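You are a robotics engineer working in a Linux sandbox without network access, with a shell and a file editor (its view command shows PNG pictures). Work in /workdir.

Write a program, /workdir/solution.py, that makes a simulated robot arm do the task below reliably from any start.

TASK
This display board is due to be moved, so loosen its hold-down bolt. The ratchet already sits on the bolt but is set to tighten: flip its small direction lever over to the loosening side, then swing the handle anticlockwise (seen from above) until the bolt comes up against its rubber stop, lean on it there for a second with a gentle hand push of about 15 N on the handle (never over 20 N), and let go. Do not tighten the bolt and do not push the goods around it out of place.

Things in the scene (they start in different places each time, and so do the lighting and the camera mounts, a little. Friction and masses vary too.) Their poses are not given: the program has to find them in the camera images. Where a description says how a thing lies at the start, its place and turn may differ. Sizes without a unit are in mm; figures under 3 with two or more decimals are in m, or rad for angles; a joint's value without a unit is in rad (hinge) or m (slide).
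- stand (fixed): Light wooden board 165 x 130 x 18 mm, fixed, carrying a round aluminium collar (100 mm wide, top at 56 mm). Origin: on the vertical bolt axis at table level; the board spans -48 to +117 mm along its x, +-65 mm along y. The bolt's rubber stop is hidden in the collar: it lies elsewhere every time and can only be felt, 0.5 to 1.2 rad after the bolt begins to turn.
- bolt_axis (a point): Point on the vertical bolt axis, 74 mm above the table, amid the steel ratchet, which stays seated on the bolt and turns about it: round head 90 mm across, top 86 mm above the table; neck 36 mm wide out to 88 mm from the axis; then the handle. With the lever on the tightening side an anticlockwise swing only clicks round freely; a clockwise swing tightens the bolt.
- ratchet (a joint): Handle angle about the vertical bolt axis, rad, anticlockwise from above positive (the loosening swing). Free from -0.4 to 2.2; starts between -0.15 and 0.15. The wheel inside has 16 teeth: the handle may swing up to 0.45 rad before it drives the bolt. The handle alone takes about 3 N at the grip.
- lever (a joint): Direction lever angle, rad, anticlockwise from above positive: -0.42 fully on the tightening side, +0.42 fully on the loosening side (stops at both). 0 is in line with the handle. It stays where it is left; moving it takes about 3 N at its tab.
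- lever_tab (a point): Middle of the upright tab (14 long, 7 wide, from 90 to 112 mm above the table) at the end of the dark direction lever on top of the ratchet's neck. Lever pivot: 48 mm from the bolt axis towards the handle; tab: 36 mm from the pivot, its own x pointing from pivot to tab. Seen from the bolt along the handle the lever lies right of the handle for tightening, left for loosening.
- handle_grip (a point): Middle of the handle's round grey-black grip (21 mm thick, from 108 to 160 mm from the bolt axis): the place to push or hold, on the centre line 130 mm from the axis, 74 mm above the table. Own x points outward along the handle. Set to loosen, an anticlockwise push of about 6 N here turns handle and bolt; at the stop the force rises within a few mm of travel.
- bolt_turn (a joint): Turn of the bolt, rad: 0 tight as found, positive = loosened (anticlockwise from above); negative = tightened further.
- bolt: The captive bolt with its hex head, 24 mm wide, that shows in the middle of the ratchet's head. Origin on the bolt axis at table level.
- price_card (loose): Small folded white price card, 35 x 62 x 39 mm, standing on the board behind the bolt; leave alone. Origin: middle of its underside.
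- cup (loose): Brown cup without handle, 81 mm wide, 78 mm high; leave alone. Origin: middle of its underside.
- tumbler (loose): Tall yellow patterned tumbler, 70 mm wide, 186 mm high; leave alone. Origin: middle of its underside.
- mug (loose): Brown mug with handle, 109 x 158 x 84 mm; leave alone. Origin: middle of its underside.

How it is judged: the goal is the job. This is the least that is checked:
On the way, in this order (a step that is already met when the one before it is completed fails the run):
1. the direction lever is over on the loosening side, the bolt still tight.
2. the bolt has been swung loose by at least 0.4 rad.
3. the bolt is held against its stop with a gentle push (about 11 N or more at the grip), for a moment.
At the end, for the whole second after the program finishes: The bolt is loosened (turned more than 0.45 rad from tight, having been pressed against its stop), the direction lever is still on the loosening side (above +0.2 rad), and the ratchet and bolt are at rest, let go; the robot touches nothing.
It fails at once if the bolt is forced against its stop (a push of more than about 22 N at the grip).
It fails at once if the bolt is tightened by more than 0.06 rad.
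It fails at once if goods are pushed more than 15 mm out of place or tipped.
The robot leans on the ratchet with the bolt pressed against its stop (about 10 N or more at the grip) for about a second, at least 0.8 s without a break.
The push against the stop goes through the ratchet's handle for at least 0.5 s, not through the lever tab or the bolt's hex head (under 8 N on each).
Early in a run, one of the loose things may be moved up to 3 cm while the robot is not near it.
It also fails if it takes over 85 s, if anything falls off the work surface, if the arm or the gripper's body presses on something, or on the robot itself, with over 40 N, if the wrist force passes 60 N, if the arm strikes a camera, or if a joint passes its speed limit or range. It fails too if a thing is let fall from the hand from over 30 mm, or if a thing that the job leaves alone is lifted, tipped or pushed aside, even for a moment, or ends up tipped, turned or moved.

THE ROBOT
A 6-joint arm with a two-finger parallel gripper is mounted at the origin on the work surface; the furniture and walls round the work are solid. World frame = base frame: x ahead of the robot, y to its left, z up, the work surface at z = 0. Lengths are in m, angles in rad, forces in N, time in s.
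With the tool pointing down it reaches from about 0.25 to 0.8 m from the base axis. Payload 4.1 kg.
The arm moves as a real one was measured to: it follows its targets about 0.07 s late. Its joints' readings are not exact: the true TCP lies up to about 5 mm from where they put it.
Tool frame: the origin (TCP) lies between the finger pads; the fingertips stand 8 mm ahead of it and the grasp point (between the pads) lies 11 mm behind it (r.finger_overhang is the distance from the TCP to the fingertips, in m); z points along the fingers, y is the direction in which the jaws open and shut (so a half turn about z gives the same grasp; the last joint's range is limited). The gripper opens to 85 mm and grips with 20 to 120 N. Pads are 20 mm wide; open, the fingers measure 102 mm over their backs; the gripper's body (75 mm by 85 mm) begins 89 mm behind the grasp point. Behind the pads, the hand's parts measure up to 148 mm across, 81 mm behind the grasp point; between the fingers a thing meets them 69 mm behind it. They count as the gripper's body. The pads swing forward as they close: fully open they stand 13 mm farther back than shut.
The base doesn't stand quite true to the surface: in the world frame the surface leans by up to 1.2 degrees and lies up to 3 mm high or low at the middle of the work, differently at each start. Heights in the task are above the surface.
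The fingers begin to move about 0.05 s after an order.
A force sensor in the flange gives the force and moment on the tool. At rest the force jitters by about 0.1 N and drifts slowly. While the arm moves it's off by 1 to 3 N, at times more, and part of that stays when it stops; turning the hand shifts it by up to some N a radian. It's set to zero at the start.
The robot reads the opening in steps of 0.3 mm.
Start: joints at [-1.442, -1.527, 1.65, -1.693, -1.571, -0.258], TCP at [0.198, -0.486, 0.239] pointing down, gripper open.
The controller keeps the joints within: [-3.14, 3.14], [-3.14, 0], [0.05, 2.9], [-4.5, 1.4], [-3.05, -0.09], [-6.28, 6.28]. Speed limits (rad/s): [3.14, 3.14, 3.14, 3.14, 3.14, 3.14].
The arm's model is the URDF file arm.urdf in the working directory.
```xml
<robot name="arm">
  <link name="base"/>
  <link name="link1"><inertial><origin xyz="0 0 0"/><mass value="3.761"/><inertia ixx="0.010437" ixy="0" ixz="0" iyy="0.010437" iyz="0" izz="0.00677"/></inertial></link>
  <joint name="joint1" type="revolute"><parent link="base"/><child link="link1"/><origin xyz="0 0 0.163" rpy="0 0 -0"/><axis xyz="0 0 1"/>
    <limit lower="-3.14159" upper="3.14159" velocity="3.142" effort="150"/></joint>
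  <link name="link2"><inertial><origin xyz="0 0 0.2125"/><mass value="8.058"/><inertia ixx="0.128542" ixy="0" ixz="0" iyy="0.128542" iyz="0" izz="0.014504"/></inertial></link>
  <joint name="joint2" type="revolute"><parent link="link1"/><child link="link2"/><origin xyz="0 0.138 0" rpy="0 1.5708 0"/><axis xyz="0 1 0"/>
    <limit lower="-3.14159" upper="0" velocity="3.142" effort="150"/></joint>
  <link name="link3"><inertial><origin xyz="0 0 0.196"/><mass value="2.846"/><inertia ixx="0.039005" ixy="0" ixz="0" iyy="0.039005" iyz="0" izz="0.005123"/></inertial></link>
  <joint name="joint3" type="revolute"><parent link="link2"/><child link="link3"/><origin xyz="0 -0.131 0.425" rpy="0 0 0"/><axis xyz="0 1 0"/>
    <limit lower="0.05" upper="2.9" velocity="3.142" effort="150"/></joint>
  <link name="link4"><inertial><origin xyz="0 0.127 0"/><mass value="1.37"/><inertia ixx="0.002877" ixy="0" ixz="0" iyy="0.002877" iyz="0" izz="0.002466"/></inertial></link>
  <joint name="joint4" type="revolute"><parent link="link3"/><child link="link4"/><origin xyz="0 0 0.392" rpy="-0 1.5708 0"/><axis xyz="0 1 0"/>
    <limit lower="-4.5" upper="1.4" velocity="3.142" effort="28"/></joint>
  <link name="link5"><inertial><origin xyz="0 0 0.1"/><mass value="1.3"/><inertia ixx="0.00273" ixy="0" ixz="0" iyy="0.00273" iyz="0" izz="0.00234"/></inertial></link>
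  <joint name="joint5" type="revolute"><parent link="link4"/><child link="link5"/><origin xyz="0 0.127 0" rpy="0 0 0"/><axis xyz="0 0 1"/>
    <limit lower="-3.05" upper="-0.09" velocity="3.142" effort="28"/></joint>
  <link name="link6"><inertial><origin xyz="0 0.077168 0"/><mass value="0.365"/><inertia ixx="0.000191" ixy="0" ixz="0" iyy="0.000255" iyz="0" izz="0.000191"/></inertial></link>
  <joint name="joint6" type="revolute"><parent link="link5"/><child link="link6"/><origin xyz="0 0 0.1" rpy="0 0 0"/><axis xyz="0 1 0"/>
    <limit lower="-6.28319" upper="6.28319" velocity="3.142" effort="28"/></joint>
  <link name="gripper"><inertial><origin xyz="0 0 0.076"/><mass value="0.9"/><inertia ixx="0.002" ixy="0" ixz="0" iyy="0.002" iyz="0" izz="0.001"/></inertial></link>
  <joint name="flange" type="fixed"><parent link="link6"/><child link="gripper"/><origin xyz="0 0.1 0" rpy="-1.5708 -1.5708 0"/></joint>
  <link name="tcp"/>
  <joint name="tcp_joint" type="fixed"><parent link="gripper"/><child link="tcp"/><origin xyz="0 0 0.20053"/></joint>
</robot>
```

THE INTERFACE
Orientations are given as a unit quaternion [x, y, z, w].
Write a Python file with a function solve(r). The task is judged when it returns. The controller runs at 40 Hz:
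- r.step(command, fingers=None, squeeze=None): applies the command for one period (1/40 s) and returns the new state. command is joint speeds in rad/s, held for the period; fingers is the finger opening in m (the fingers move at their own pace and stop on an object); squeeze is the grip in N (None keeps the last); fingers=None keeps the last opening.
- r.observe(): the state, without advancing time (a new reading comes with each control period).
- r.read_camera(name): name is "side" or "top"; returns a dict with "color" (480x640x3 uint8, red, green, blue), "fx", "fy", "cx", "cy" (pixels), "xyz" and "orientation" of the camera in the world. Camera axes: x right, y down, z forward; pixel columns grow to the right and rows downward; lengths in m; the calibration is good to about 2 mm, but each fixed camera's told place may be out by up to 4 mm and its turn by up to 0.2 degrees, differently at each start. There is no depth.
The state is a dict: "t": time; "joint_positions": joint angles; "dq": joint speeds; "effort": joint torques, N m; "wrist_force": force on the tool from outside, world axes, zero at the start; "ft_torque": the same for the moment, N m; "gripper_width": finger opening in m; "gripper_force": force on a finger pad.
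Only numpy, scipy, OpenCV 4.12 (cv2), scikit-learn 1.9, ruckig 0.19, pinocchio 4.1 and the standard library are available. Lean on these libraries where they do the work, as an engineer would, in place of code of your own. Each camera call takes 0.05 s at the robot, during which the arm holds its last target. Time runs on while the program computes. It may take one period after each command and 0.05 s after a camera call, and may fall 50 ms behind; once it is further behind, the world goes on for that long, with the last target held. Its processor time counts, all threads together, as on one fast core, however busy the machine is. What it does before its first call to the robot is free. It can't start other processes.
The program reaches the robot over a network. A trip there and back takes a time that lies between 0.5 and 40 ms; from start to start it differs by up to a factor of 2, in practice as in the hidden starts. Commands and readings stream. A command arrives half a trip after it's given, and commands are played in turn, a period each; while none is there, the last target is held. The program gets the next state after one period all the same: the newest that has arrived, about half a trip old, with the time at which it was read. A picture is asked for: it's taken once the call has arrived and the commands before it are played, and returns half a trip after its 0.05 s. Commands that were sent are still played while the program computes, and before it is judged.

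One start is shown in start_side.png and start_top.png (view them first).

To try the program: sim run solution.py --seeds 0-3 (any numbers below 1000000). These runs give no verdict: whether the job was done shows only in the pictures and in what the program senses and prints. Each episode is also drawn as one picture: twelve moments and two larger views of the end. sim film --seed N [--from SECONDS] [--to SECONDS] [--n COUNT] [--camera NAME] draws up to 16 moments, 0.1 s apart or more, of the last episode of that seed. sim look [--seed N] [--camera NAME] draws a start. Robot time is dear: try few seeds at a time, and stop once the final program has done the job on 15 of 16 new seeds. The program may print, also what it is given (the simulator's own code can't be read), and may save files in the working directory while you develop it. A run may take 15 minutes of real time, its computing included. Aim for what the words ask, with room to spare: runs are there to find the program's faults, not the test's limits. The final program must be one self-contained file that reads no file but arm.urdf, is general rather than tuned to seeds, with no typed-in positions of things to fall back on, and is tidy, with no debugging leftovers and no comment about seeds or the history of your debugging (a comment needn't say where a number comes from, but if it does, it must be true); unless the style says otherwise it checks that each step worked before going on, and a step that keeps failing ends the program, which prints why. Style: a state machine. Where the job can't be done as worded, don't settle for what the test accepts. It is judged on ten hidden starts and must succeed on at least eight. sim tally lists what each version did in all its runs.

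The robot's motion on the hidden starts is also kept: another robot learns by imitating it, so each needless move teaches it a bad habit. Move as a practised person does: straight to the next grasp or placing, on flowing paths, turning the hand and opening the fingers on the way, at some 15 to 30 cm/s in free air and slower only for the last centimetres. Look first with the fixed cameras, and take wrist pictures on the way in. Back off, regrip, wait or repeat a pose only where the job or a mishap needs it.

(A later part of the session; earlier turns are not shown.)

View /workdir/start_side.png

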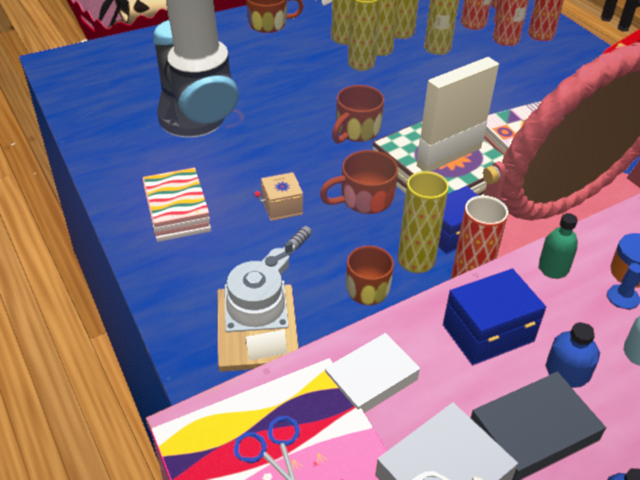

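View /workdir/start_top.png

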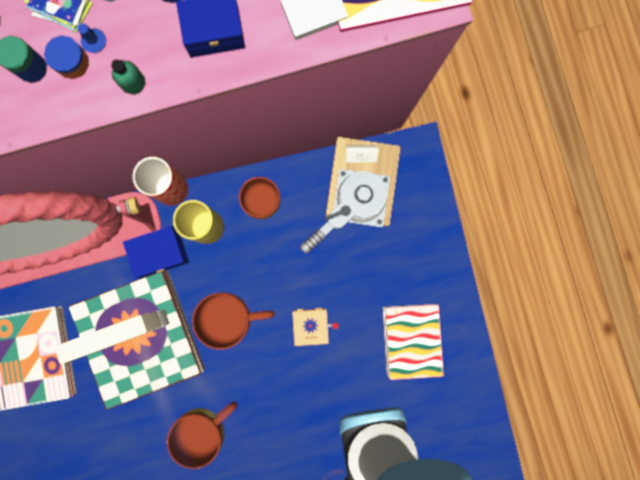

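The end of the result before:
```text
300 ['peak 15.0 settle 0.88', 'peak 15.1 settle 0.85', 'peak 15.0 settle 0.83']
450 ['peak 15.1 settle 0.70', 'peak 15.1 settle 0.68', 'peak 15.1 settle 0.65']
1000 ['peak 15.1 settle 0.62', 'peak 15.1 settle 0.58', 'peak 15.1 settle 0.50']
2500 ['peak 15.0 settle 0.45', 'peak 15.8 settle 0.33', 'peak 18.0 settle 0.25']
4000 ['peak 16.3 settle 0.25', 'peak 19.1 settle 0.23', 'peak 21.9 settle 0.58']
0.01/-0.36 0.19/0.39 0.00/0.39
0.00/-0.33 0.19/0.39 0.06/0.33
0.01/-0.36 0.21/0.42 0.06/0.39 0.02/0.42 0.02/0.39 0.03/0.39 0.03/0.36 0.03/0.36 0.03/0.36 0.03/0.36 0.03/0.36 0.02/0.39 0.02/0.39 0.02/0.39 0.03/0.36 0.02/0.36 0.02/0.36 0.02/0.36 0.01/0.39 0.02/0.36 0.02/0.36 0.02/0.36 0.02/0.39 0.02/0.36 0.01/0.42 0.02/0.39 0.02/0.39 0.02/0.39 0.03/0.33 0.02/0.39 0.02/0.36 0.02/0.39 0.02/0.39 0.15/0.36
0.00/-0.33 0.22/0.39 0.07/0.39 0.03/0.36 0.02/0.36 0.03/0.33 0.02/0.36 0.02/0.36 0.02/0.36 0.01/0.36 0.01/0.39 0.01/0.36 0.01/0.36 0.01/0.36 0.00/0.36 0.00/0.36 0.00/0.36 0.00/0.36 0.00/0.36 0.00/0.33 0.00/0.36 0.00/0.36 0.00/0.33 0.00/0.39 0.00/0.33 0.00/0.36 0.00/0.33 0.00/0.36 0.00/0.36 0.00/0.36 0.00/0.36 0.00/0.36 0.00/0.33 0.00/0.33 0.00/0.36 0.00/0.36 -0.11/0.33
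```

```bash
cd /workdir; cat solution.py dev/wrap.py > dev/t.py; sim run dev/t.py --seeds 2-5; cat > dev/sw.py <<'E'
import sys;sys.path.insert(0,'dev')
from plot import *
from hex import hexangle
ims=[]
for f in sorted(glob.glob('data/r_*.pkl'))[-int(sys.argv[1]):]:
    log,pics,marks,R,t,P,Pc,Fo=load(f);M=-np.array([s['ft_torque'] for c,s in log]);m=dict(marks)
    i=m['swing'];d=P-R.origin;a=np.unwrap(np.arctan2(d[:,1],d[:,0]))+0.15;a+=2*np.pi*np.round((R.angle-a[i])/2/np.pi);a[:i]=R.angle
    M=(M-np.median(M[i-7:i],0))/.29;fx,fy=-M[:,1],M[:,0]
    ft=-fx*np.sin(a)+fy*np.cos(a);fr=fx*np.cos(a)+fy*np.sin(a);gf=np.array([2*s['gripper_force'] for c,s in log])
    im=panel(t,[ft,fr,(a-R.angle)*10,gf],-6,22,2,marks,h=330,w=950);cv2.putText(im,f,(20,40),0,.5,(0,0,0));ims.append(im)
    k=m.get('let_go')
    if k: print(f,'gf lean %.1f peak %.1f resid %.2f maxang %.2f t>10: %.2f'%(gf[k-40:k].mean(),gf.max(),ft[-3:].mean(),(a-R.angle).max(),(gf>10).sum()*DT))
ims+=[ims[0]*0]*(len(ims)%2)
cv2.imwrite('pics/p.png',np.vstack([np.hstack(ims[i:i+2]) for i in range(0,len(ims),2)]))
E
python dev/sw.py 4
```

View /workdir/pics/p.png

```text
seed 2: ran (42.98 s, 0.05 s of it while the program computed)
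  peaks (forces smoothed over 0.04 s; joint_speed as a share of its limit): {'wrist_N': 19.93, 'joint_speed': 0.39}
  printed:
    lever over, at +0.36 rad
    LEAN: the push against the stop did not settle; trying again
    LEAN: the push against the stop did not settle; trying again
    giving up: LEAN failed 3 times: the push against the stop did not settle
    data/r_1799218389295.pkl
seed 3: ran (41.96 s)
  peaks (forces smoothed over 0.04 s; joint_speed as a share of its limit): {'wrist_N': 19.35, 'joint_speed': 0.5}
  printed:
    lever over, at +0.42 rad
    LEAN: the push against the stop did not settle; trying again
    LEAN: the push against the stop did not settle; trying again
    giving up: LEAN failed 3 times: the push against the stop did not settle
    data/r_1799218388365.pkl
seed 4: ran (26.88 s, 0.06 s of it while the program computed)
  peaks (forces smoothed over 0.04 s; joint_speed as a share of its limit): {'wrist_N': 18.26, 'joint_speed': 0.46}
  printed:
    lever over, at +0.42 rad
    LEAN: the handle gave way under the push; trying again
    leant on the stop with 14.6 N (peak 15.1 N)
    done: handle swung 1.91 rad, lever at +0.30 rad
    data/r_1799218371609.pkl
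seed 5: ran (16.51 s, 0.06 s of it while the program computed)
  peaks (forces smoothed over 0.04 s; joint_speed as a share of its limit): {'wrist_N': 14.09, 'joint_speed': 0.44}
  printed:
    lever over, at +0.39 rad
    leant on the stop with 14.7 N (peak 14.9 N)
    done: handle swung 1.81 rad, lever at +0.36 rad
    data/r_1799218357314.pkl
seed 2 drawn, picture: /workdir/pics/film_20_2.png
seed 3 drawn, picture: /workdir/pics/film_20_3.png
seed 4 drawn, picture: /workdir/pics/film_20_4.png
seed 5 drawn, picture: /workdir/pics/film_20_5.png
4 run
data/r_1799218357314.pkl gf lean 13.8 peak 14.1 resid 0.47 maxang 1.98 t>10: 1.73
data/r_1799218371609.pkl gf lean 14.7 peak 19.4 resid -0.19 maxang 2.11 t>10: 6.20
```

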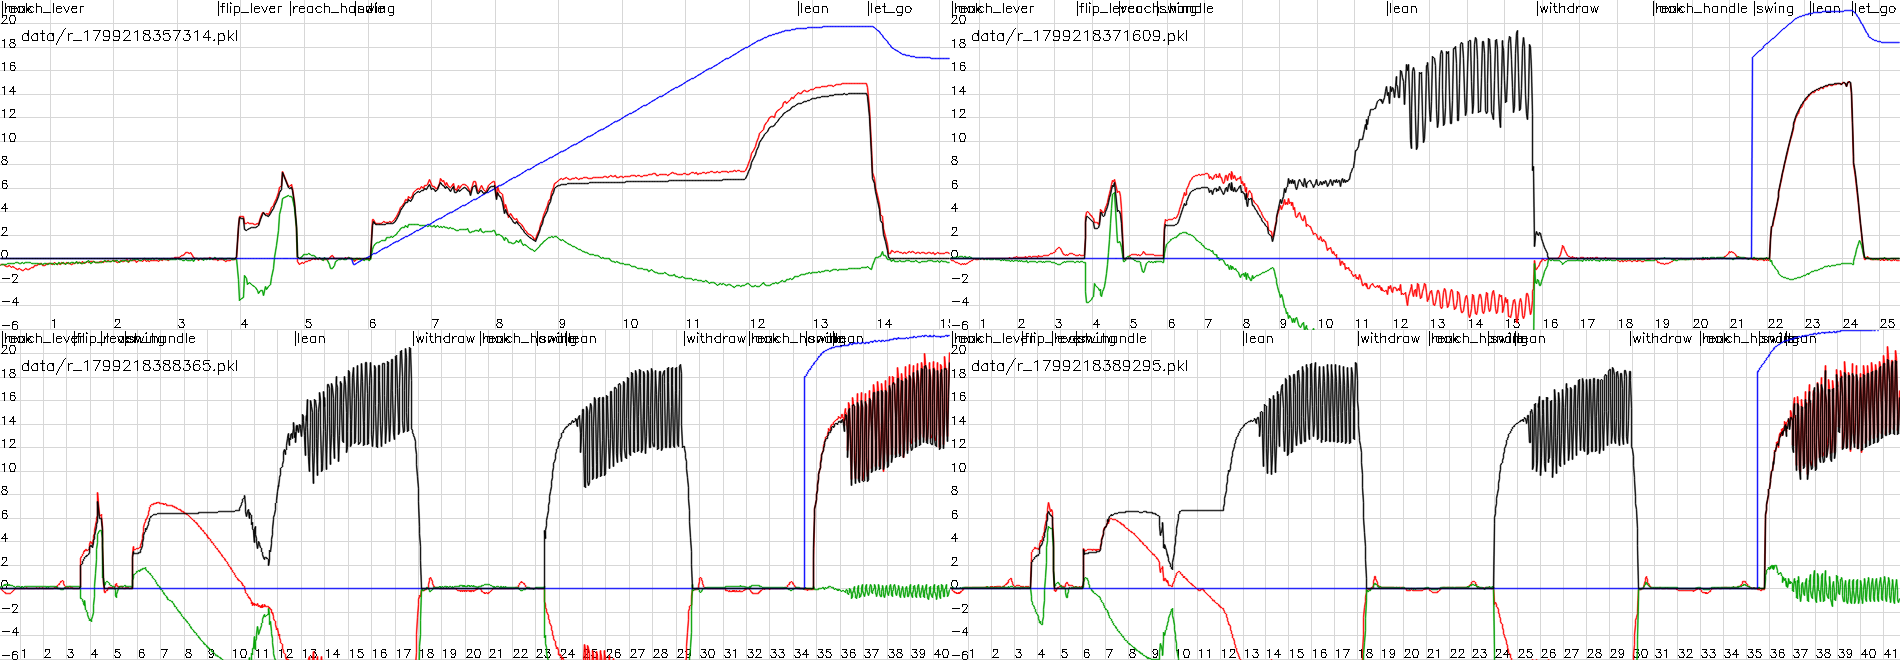

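```bash
cd /workdir; cat > dev/absang.py <<'E'
import sys;sys.path.insert(0,'dev')
from plot import *
from hex import hexangle
def yaw(top,R):
    o=refine(top,replace(R,origin=R.origin*[1,1,0]))[0].origin
    ys=np.arange(-.7,.7,.004);best=(1e9,)
    for rr in np.arange(.058,.068,.001):
        a=ys[:,None]+np.pi/4+np.array([0,-1,2])*np.pi/2
        v=top.sample(o+np.dstack([rr*np.cos(a),rr*np.sin(a),a*0+.022])).astype(float)
        v2=sum(top.sample(o+np.dstack([rr*np.cos(a)+.007*np.cos(k),rr*np.sin(a)+.007*np.sin(k),a*0+.022])) for k in np.arange(8)*np.pi/4)/8
        v=(v-v2).sum(1)
        best=min(best,(v.min(),ys[v.argmin()],rr))
    return best[1]
if __name__=='__main__':
  o=[]
  for f in sorted(glob.glob('data/g_*.pkl')):
    d=pickle.load(open(f,'rb'));top=Picture(d['top']);R,S=find_ratchet(top,Picture(d['side']));o.append(R.angle-yaw(top,R))
  print(np.sort(o).round(2))
  for f in sorted(glob.glob('data/r_*.pkl'))[-int(sys.argv[1]):]:
    log,pics,marks,R,t,P,Pc,Fo=load(f);top=Picture(pics[0][2]);y=yaw(top,R);S=find_ratchet(top,Picture(pics[1][2]))[1]
    gf=np.array([2*s['gripper_force'] for c,s in log]);i=[k for n,k in marks if n=='swing'][0]
    d=P-R.origin;a=np.arctan2(d[:,1],d[:,0])%(2*np.pi)+0.16-y
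    j=i+8+np.argmax(gf[i+8:]>5.3);k=np.argmax(gf>13.5)
    h0=hexangle(Picture(pics[1][2]),S)[0];h1=hexangle(Picture(pics[-1][2]),S)[0]
    print(f,'start %.2f engage %.2f 13.5N %.2f  diff %.2f hex0 %.2f bolt mod 1.05: %.2f'%(R.angle-y,a[j],a[k],a[k]-a[j],(h0-y)%(np.pi/3),(h1-h0)%(np.pi/3)))
E
python dev/absang.py 8
```

```text
[2.3  2.3  2.3  2.35 2.36 2.39 2.41 2.42 2.42 2.46 2.49 2.54]
data/r_1799217767315.pkl start 2.54 engage 2.66 13.5N 3.95  diff 1.29 hex0 0.50 bolt mod 1.05: 0.68
data/r_1799217770668.pkl start 2.39 engage 2.67 13.5N 4.11  diff 1.44 hex0 0.48 bolt mod 1.05: 0.89
data/r_1799218014026.pkl start 2.54 engage 2.64 13.5N 4.15  diff 1.50 hex0 0.50 bolt mod 1.05: 0.65
data/r_1799218018154.pkl start 2.39 engage 2.67 13.5N 4.15  diff 1.48 hex0 0.48 bolt mod 1.05: 0.89
data/r_1799218357314.pkl start 2.41 engage 2.64 13.5N 4.38  diff 1.74 hex0 0.51 bolt mod 1.05: 0.04
data/r_1799218371609.pkl start 2.42 engage 2.65 13.5N 4.09  diff 1.44 hex0 0.50 bolt mod 1.05: 0.81
data/r_1799218388365.pkl start 2.42 engage 2.65 13.5N 4.44  diff 1.79 hex0 0.51 bolt mod 1.05: 0.11
data/r_1799218389295.pkl start 2.30 engage 2.67 13.5N 4.38  diff 1.71 hex0 0.57 bolt mod 1.05: 0.04
```

```bash
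cd /workdir; python - <<'E'
s=open('solution.py').read()
a=s.index('class PushRegulator');b=s.index('class Stroke')
s=s[:a]+s[b:]
s=s.replace('''    CORNER = np.array([-PADS_HALF_THICKNESS, PAD_HALF_WIDTH, 0.0])
''','''    CORNER = np.array([-PADS_HALF_THICKNESS, PAD_HALF_WIDTH, 0.0])
    RUNNING_FORCE = 8.0                             # up to this the bolt counts as running
    SOFTEST, ARM_STIFFNESS = 350.0, 9000.0          # N/m
    SETTLING = 0.25                                 # s
''')
s=s.replace('''        self.travel = 0.0

''','''        self.travel = 0.0
        self.places, self.forces = [], []

''')
s=s.replace('''    @property
    def place(self):
        """Measured travel of the fingers, which lags the commanded travel."""
        return self.travel + (self.arm.tip - self.arm.target) @ self.ratchet.forward
''','''    def press(self, top_speed):
        """Advance at top speed while the handle runs, else ease up to the leaning force,
        allowing for the stiffness just felt and for the travel the arm has yet to make."""
        force = self.force
        lag = (self.arm.target - self.arm.tip) @ self.ratchet.forward
        place = self.travel - lag
        self.places.append(place)
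        self.forces.append(force)
        earlier = np.flatnonzero(np.array(self.places) < place - 0.002)
        speed = top_speed
        if force > self.RUNNING_FORCE and earlier.size:
            k = earlier[-1]
            stiffness = max(self.SOFTEST, (force - self.forces[k]) / (place - self.places[k]))
            lacking = LEAN_FORCE - force - stiffness * (lag - force / self.ARM_STIFFNESS)
            # Friction makes the ratchet stiff when the push is taken back.
            speed = lacking / (self.SETTLING * (stiffness if lacking > 0 else self.ARM_STIFFNESS))
        self.advance(min(speed, top_speed))
''')
s=s.replace("        self.regulator = PushRegulator()\n","").replace("self.stroke = self.regulator = None","self.stroke = None")
s=s.replace('''            if stroke.ratchet.angle - self.first_angle > MOST_SWING or self.arm.state["t"] > deadline:
                raise Mishap("no stop was felt")
            stroke.advance(self.regulator.speed(stroke.place, stroke.force))
''','''            swung = stroke.ratchet.angle - self.first_angle
            if swung > MOST_SWING or self.arm.state["t"] > deadline:
                raise Mishap("no stop was felt")
            # The stop cannot come in the first part of the swing, which may go faster.
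            stroke.press(np.interp(swung, [0.1, 0.18, 0.35, LEAST_SWING],
                                   [PUSH_SPEED, 2 * PUSH_SPEED, 2 * PUSH_SPEED, PUSH_SPEED]))
''')
s=s.replace("stroke.advance(self.regulator.speed(stroke.place, stroke.force))","stroke.press(PUSH_SPEED)").replace("PushRegulator.RUNNING_FORCE","Stroke.RUNNING_FORCE").replace("self.regulator.forces","stroke.forces")
s=s.replace("LEAN_FORCE, LEAN_BAND, LEAN_TIME = 15.0, 1.2, 1.1","LEAN_FORCE, LEAN_BAND, LEAN_TIME = 15.5, 1.3, 1.1").replace("CLEAR_Z = 0.16 ","CLEAR_Z = 0.14 ").replace("CLEAR_Z + 0.03","CLEAR_Z + 0.05").replace("2 * self.TAB_V + 0.003","2 * self.TAB_V + 0.002")
s=s.replace("0.28, 0.16, 0.04, 0.09","0.28, 0.16, 0.045, 0.09")
open('solution.py','w').write(s)
E
cat solution.py dev/wrap.py > dev/t.py; sim run dev/t.py --seeds 2,3,6,7;python dev/sw.py 4
```

View /workdir/pics/p.png

```text
seed 2: ran (15.16 s, 0.05 s of it while the program computed)
  peaks (forces smoothed over 0.04 s; joint_speed as a share of its limit): {'wrist_N': 15.01, 'joint_speed': 0.39}
  printed:
    lever over, at +0.39 rad
    leant on the stop with 15.2 N (peak 15.5 N)
    done: handle swung 2.01 rad, lever at +0.33 rad
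    data/r_1799218540020.pkl
seed 3: ran (14.88 s)
  peaks (forces smoothed over 0.04 s; joint_speed as a share of its limit): {'wrist_N': 14.93, 'joint_speed': 0.5}
  printed:
    lever over, at +0.42 rad
    leant on the stop with 14.9 N (peak 15.5 N)
    done: handle swung 1.89 rad, lever at +0.33 rad
    data/r_1799218539279.pkl
seed 6: ran (21.64 s)
  peaks (forces smoothed over 0.04 s; joint_speed as a share of its limit): {'wrist_N': 16.19, 'joint_speed': 0.5}
  printed:
    lever over, at +0.39 rad
    REACH_HANDLE: the fingers met something on their way; trying again
    leant on the stop with 15.2 N (peak 16.6 N)
    done: handle swung 1.88 rad, lever at +0.36 rad
    data/r_1799218548778.pkl
seed 7: ran (14.43 s)
  peaks (forces smoothed over 0.04 s; joint_speed as a share of its limit): {'wrist_N': 15.08, 'joint_speed': 0.46}
  printed:
    lever over, at +0.42 rad
    leant on the stop with 14.9 N (peak 15.6 N)
    done: handle swung 1.68 rad, lever at +0.36 rad
    data/r_1799218538507.pkl
seed 2 drawn, picture: /workdir/pics/film_24_2.png
seed 3 drawn, picture: /workdir/pics/film_24_3.png
seed 6 drawn, picture: /workdir/pics/film_24_6.png
seed 7 drawn, picture: /workdir/pics/film_24_7.png
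4 run
data/r_1799218538507.pkl gf lean 14.6 peak 15.2 resid 0.06 maxang 1.88 t>10: 1.65
data/r_1799218539279.pkl gf lean 14.5 peak 15.0 resid 0.07 maxang 2.06 t>10: 1.58
data/r_1799218540020.pkl gf lean 14.9 peak 15.0 resid 0.03 maxang 2.10 t>10: 1.55
data/r_1799218548778.pkl gf lean 14.8 peak 16.3 resid 0.19 maxang 2.09 t>10: 1.70
```

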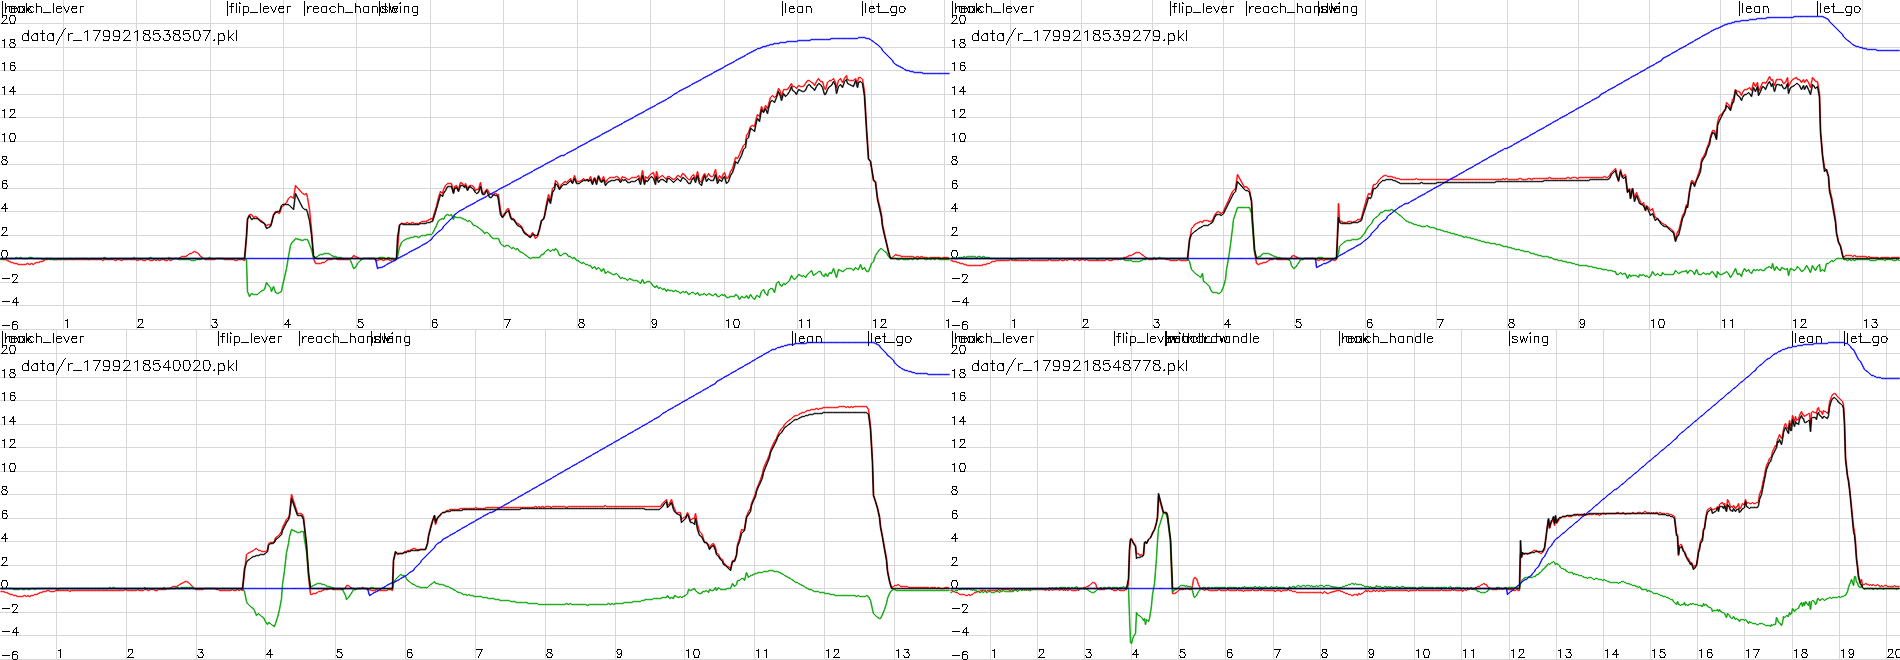

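```bash
cd /workdir; sed -i "s/j=i+8+/k2=np.argmax(gf);print('max abs %.3f'%a[i:].max(),end=' ');j=i+8+/" dev/absang.py; python dev/absang.py 4; python - <<'E'
import sys;sys.path.insert(0,'dev')
from plot import *
f=sorted(glob.glob('data/r_*.pkl'))[-1]
log,pics,marks,R,t,P,Pc,Fo=load(f);m=dict(marks)
d=P-R.origin;a=np.arctan2(d[:,1],d[:,0])%(2*np.pi)
for k in range(m['lean']-24,m['let_go']+2,2): print('%.2f %.1f %.1f'%(t[k],(a[k]-a[m['lean']])*130,2*log[k][1]['gripper_force']),end=' | ')
E
```

View /workdir/pics/film_24_6.png

```text
[2.3  2.3  2.3  2.35 2.36 2.39 2.41 2.42 2.42 2.46 2.49 2.54]
max abs 4.247 data/r_1799218538507.pkl start 2.36 engage 2.61 13.5N 4.20  diff 1.59 hex0 0.51 bolt mod 1.05: 0.86
max abs 4.488 data/r_1799218539279.pkl start 2.42 engage 2.65 13.5N 4.44  diff 1.78 hex0 0.51 bolt mod 1.05: 0.10
max abs 4.403 data/r_1799218540020.pkl start 2.30 engage 2.64 13.5N 4.37  diff 1.73 hex0 0.57 bolt mod 1.05: 0.04
max abs 4.398 data/r_1799218548778.pkl start 2.30 engage 2.63 13.5N 4.34  diff 1.72 hex0 0.50 bolt mod 1.05: 1.04
17.37 -18.4 8.4 | 17.42 -16.2 9.3 | 17.47 -13.9 10.1 | 17.52 -11.8 10.7 | 17.57 -9.9 11.0 | 17.62 -8.0 11.5 | 17.67 -6.3 12.0 | 17.72 -4.8 12.5 | 17.77 -3.4 12.3 | 17.82 -2.4 13.3 | 17.87 -1.4 13.7 | 17.92 -0.6 13.2 | 17.97 0.0 13.4 | 18.02 0.6 14.4 | 18.07 1.2 14.2 | 18.12 1.7 14.1 | 18.17 2.1 14.4 | 18.22 2.5 14.4 | 18.27 2.7 14.1 | 18.32 2.9 14.2 | 18.37 3.2 14.3 | 18.42 3.5 14.5 | 18.47 3.8 14.6 | 18.52 4.1 14.4 | 18.57 4.3 15.0 | 18.62 4.4 14.7 | 18.67 4.5 14.7 | 18.72 4.6 14.6 | 18.77 4.8 14.7 | 18.82 5.0 15.8 | 18.87 5.1 16.2 | 18.92 5.1 16.2 | 18.97 5.0 16.0 | 19.02 5.0 15.7 | 19.07 5.0 15.5 |
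```

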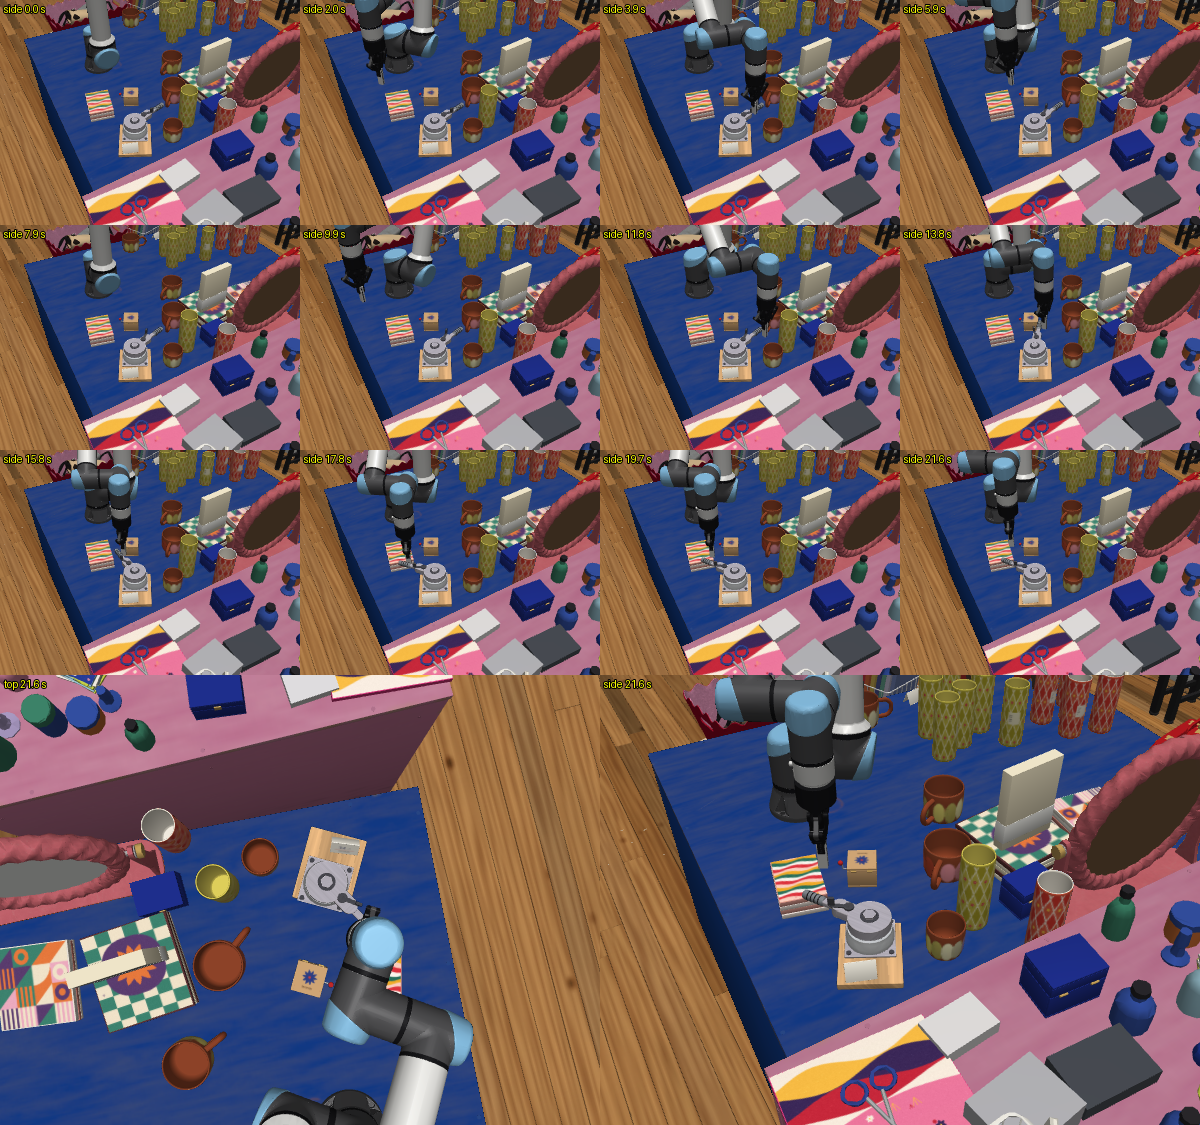

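```bash
cd /workdir; python - <<'E'
s=open('solution.py').read()
a=s.index('        end = arm.tip @ forward');b=s.index('        arm.speed = 0.0\n        lever')
s=s[:a]+'''        touched, done = arm.target, (arm.target - arm.tip) @ forward
        first, stroke = done, 2 * self.TAB_V + 0.002
        while done < stroke - 0.0002 and arm.push @ forward < TAB_FORCE_LIMIT:
            done += min(PUSH_SPEED, np.sqrt(0.5 * (stroke - done))) * DT
            bulge = self.tab_bulge(done) - self.tab_bulge(first) * (1 - (done - first) / stroke)
            arm.step(touched + (done - first) * forward + bulge * self.ratchet.outward)
'''+s[b:]
s=s.replace('''        touched, done = arm.target, (arm.target - arm.tip) @ forward
        first, stroke = done, 2 * self.TAB_V + 0.002
        while done < stroke - 0.0002 and arm.push @ forward < TAB_FORCE_LIMIT:
            done += min(PUSH_SPEED, np.sqrt(0.5 * (stroke - done))) * DT
            bulge = self.tab_bulge(done) - self.tab_bulge(first) * (1 - (done - first) / stroke)
            arm.step(touched + (done - first) * forward + bulge * self.ratchet.outward)
''','''        v = (arm.target - arm.tip) @ forward - self.TAB_V
        end = self.TAB_V + 0.002
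        while v < end - 0.0002 and arm.push @ forward < TAB_FORCE_LIMIT:
            dv = min(PUSH_SPEED, np.sqrt(0.5 * (end - v))) * DT
            v += dv
            along_arc = forward - v / np.sqrt(LEVER_LENGTH ** 2 - v ** 2) * self.ratchet.outward
            arm.step(arm.target + dv * along_arc)
''').replace("push it through its throw and a little further","push it along its arc to the end of its throw")
s=s.replace('''        start = self.rotation
        turn =''','''        force_limit = BUMP_FORCE + np.linalg.norm(self.push)
        start = self.rotation
        turn =''').replace("np.linalg.norm(self.push) > BUMP_FORCE","np.linalg.norm(self.push) > force_limit").replace("TAB_FORCE_LIMIT = 9.0,","TAB_FORCE_LIMIT = 8.0,")
open('solution.py','w').write(s)
E
cat > dev/clear.py <<'E'
import sys;sys.path.insert(0,'dev')
from plot import *
def tumbler(c):
    p=Picture(c);x,y=np.meshgrid(np.arange(.35,.72,.002),np.arange(.15,.45,.002))
    hsv=cv2.cvtColor(c['color'],cv2.COLOR_RGB2HSV);p.image=((hsv[...,0]>20)&(hsv[...,0]<38)&(hsv[...,1]>70)).astype(np.float32)*hsv[...,2]
    g=p.sample(np.dstack([x,y,x*0+.186]));rr=2*np.hypot(*np.mgrid[-22:23,-22:23])
    k=(((rr>30)&(rr<35))*1.-((rr>36)&(rr<40))*1.).astype(np.float32)
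    m=cv2.filter2D(g,-1,k);i=np.unravel_index(m.argmax(),m.shape);return np.array([x[i],y[i]])
def clr(tip,rot,T):
    d=abs(rot[:2,:2].T@(T-tip[:2]));o=[1]
    for hx,hy,h in((.0375,.0425,.108),(.02,.066,.05)):
        if tip[2]+h<.186:o.append(np.linalg.norm(np.maximum(d-[hx,hy],0))-.035)
    return min(o)
if __name__=='__main__':
  for f in sorted(glob.glob('data/g_*.pkl')):
    d=pickle.load(open(f,'rb'));R,S=find_ratchet(Picture(d['top']),Picture(d['side']));T=tumbler(d['top'])
    print(R.origin[:2].round(3),round(R.angle,2),T.round(3),round(1000*clr(R.to_world([.137,-.04,.07]),np.c_[R.forward,R.outward],T)))
E
python dev/clear.py
```

```text
[0.566 0.078] 2.58 [0.552 0.33 ] 93
[ 0.579 -0.032] 2.7 [0.56  0.298] 177
[ 0.528 -0.049] 2.17 [0.56  0.306] 142
[ 0.555 -0.064] 2.57 [0.506 0.308] 183
[0.596 0.025] 2.31 [0.552 0.314] 71
[ 0.601 -0.009] 2.21 [0.558 0.336] 114
[0.534 0.066] 2.05 [0.522 0.29 ] -6
[ 0.546 -0.048] 2.34 [0.544 0.322] 164
[0.545 0.048] 2.7 [0.566 0.31 ] 133
[ 0.594 -0.058] 2.32 [0.542 0.33 ] 168
[0.558 0.085] 2.58 [0.478 0.28 ] 11
[0.584 0.032] 2.67 [0.524 0.32 ] 117
```

```bash
cd /workdir; python - <<'E'
s=open('solution.py').read()
def rep(a,b):
    global s
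    assert a in s,a
    s=s.replace(a,b)
rep('''PAD_HALF_WIDTH, PADS_HALF_THICKNESS = 0.010, 0.0085
''','''HAND_TILT = 0.26                             # into the swing, away from tall goods behind it
PAD_LEAD = 0.013                             # fingertip middle to where the tilted pads touch
PADS_HALF_THICKNESS = 0.0085
''')
s=s.replace("PAD_HALF_WIDTH","PAD_LEAD")
rep("0.099, 0.064 ","0.101, 0.067 ")
rep("self.readings, self.zero = [np.zeros(3)], np.zeros(3)","self.wrenches, self.zero = [np.zeros(6)], np.zeros(6)")
rep('''        """Force of the downward-pointing fingers on what they touch, in world axes."""
        return self.readings[-1] - self.zero
''','''        """Force of the fingertips on what they touch, in world axes."""
        force, moment = np.split(self.zero - self.wrenches[-1], 2)
        along = self.rotation[:, 2]
        return np.cross(moment, along) / MOMENT_ARM + (force @ along) * along
''')
rep("self.readings[-7:]","self.wrenches[-7:]")
rep('''        moment, force = self.state["ft_torque"], self.state["wrist_force"]
        self.readings.append(np.array([moment[1] / MOMENT_ARM, -moment[0] / MOMENT_ARM, -force[2]]))
''','''        self.wrenches.append(np.r_[self.state["wrist_force"], self.state["ft_torque"]])
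''')
rep("        return np.column_stack([x, np.cross(-UP, x), -UP])","        return pin.exp3(-HAND_TILT * self.ratchet.outward) @ np.column_stack([x, np.cross(-UP, x), -UP])")
open('solution.py','w').write(s)
E
python - <<'E'
import sys;sys.path.insert(0,'dev')
from plot import *
print('top of hand goes', pin.exp3(-.26*np.array([1.,0,0]))@UP)
for f in sorted(glob.glob('data/g_*.pkl'))[:8]:
    d=pickle.load(open(f,'rb'));a,b=Picture(d['top']),Picture(d['side']);o=[]
    for xs,ys in(((.26,.42),(-.12,0.0)),((.29,.39),(.06,.17))):
        x,y=np.meshgrid(np.arange(*xs,.002),np.arange(*ys,.002));zs=np.arange(.01,.09,.001)
        def hp(p,z):
            g=p.sample(np.dstack([x,y,x*0+z]));return (g-cv2.GaussianBlur(g,(0,0),4)).ravel()
        c=[np.corrcoef(hp(a,z),hp(b,z))[0,1] for z in zs];o.append((zs[np.argmax(c)].round(3),round(max(c),2)))
    print(o)
E
cat solution.py dev/wrap.py > dev/t.py; sim run dev/t.py --seeds 6,8,9,10;python dev/sw.py 4
```

View /workdir/pics/p.png

```text
top of hand goes [0.         0.25708055 0.96638998]
[(np.float64(0.049), np.float64(0.78)), (np.float64(0.056), np.float64(0.57))]
[(np.float64(0.04), np.float64(0.82)), (np.float64(0.05), np.float64(0.75))]
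[(np.float64(0.041), np.float64(0.84)), (np.float64(0.048), np.float64(0.32))]
[(np.float64(0.054), np.float64(0.86)), (np.float64(0.065), np.float64(0.77))]
[(np.float64(0.046), np.float64(0.84)), (np.float64(0.058), np.float64(0.78))]
[(np.float64(0.055), np.float64(0.67)), (np.float64(0.037), np.float64(0.31))]
[(np.float64(0.051), np.float64(0.78)), (np.float64(0.06), np.float64(0.34))]
[(np.float64(0.047), np.float64(0.86)), (np.float64(0.057), np.float64(0.71))]
seed 6: ran (15.42 s)
  peaks (forces smoothed over 0.04 s; joint_speed as a share of its limit): {'wrist_N': 16.59, 'joint_speed': 0.47}
  printed:
    lever over, at +0.42 rad
    leant on the stop with 14.8 N (peak 15.9 N)
    done: handle swung 1.88 rad, lever at +0.33 rad
    data/r_1799218730368.pkl
seed 8: ran (14.34 s)
  peaks (forces smoothed over 0.04 s; joint_speed as a share of its limit): {'wrist_N': 16.87, 'joint_speed': 0.34}
  printed:
    lever over, at +0.36 rad
    leant on the stop with 14.6 N (peak 16.2 N)
    done: handle swung 1.59 rad, lever at +0.36 rad
    data/r_1799218729593.pkl
seed 9: ran (15.37 s)
  peaks (forces smoothed over 0.04 s; joint_speed as a share of its limit): {'wrist_N': 16.21, 'joint_speed': 0.34}
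  printed:
    lever over, at +0.39 rad
    leant on the stop with 15.1 N (peak 15.5 N)
    done: handle swung 1.89 rad, lever at +0.36 rad
    data/r_1799218730800.pkl
seed 10: ran (14.94 s)
  peaks (forces smoothed over 0.04 s; joint_speed as a share of its limit): {'wrist_N': 16.33, 'joint_speed': 0.41}
  printed:
    lever over, at +0.39 rad
    leant on the stop with 15.1 N (peak 15.4 N)
    done: handle swung 1.85 rad, lever at +0.36 rad
    data/r_1799218729776.pkl
seed 6 drawn, picture: /workdir/pics/film_28_6.png
seed 8 drawn, picture: /workdir/pics/film_28_8.png
seed 9 drawn, picture: /workdir/pics/film_28_9.png
seed 10 drawn, picture: /workdir/pics/film_28_10.png
4 run
data/r_1799218729593.pkl gf lean 15.4 peak 17.0 resid -0.94 maxang 1.83 t>10: 1.65
data/r_1799218729776.pkl gf lean 15.9 peak 16.1 resid -1.15 maxang 2.03 t>10: 1.65
data/r_1799218730368.pkl gf lean 15.5 peak 16.7 resid -0.94 maxang 2.11 t>10: 1.70
data/r_1799218730800.pkl gf lean 15.8 peak 16.3 resid -1.12 maxang 2.09 t>10: 1.80
```

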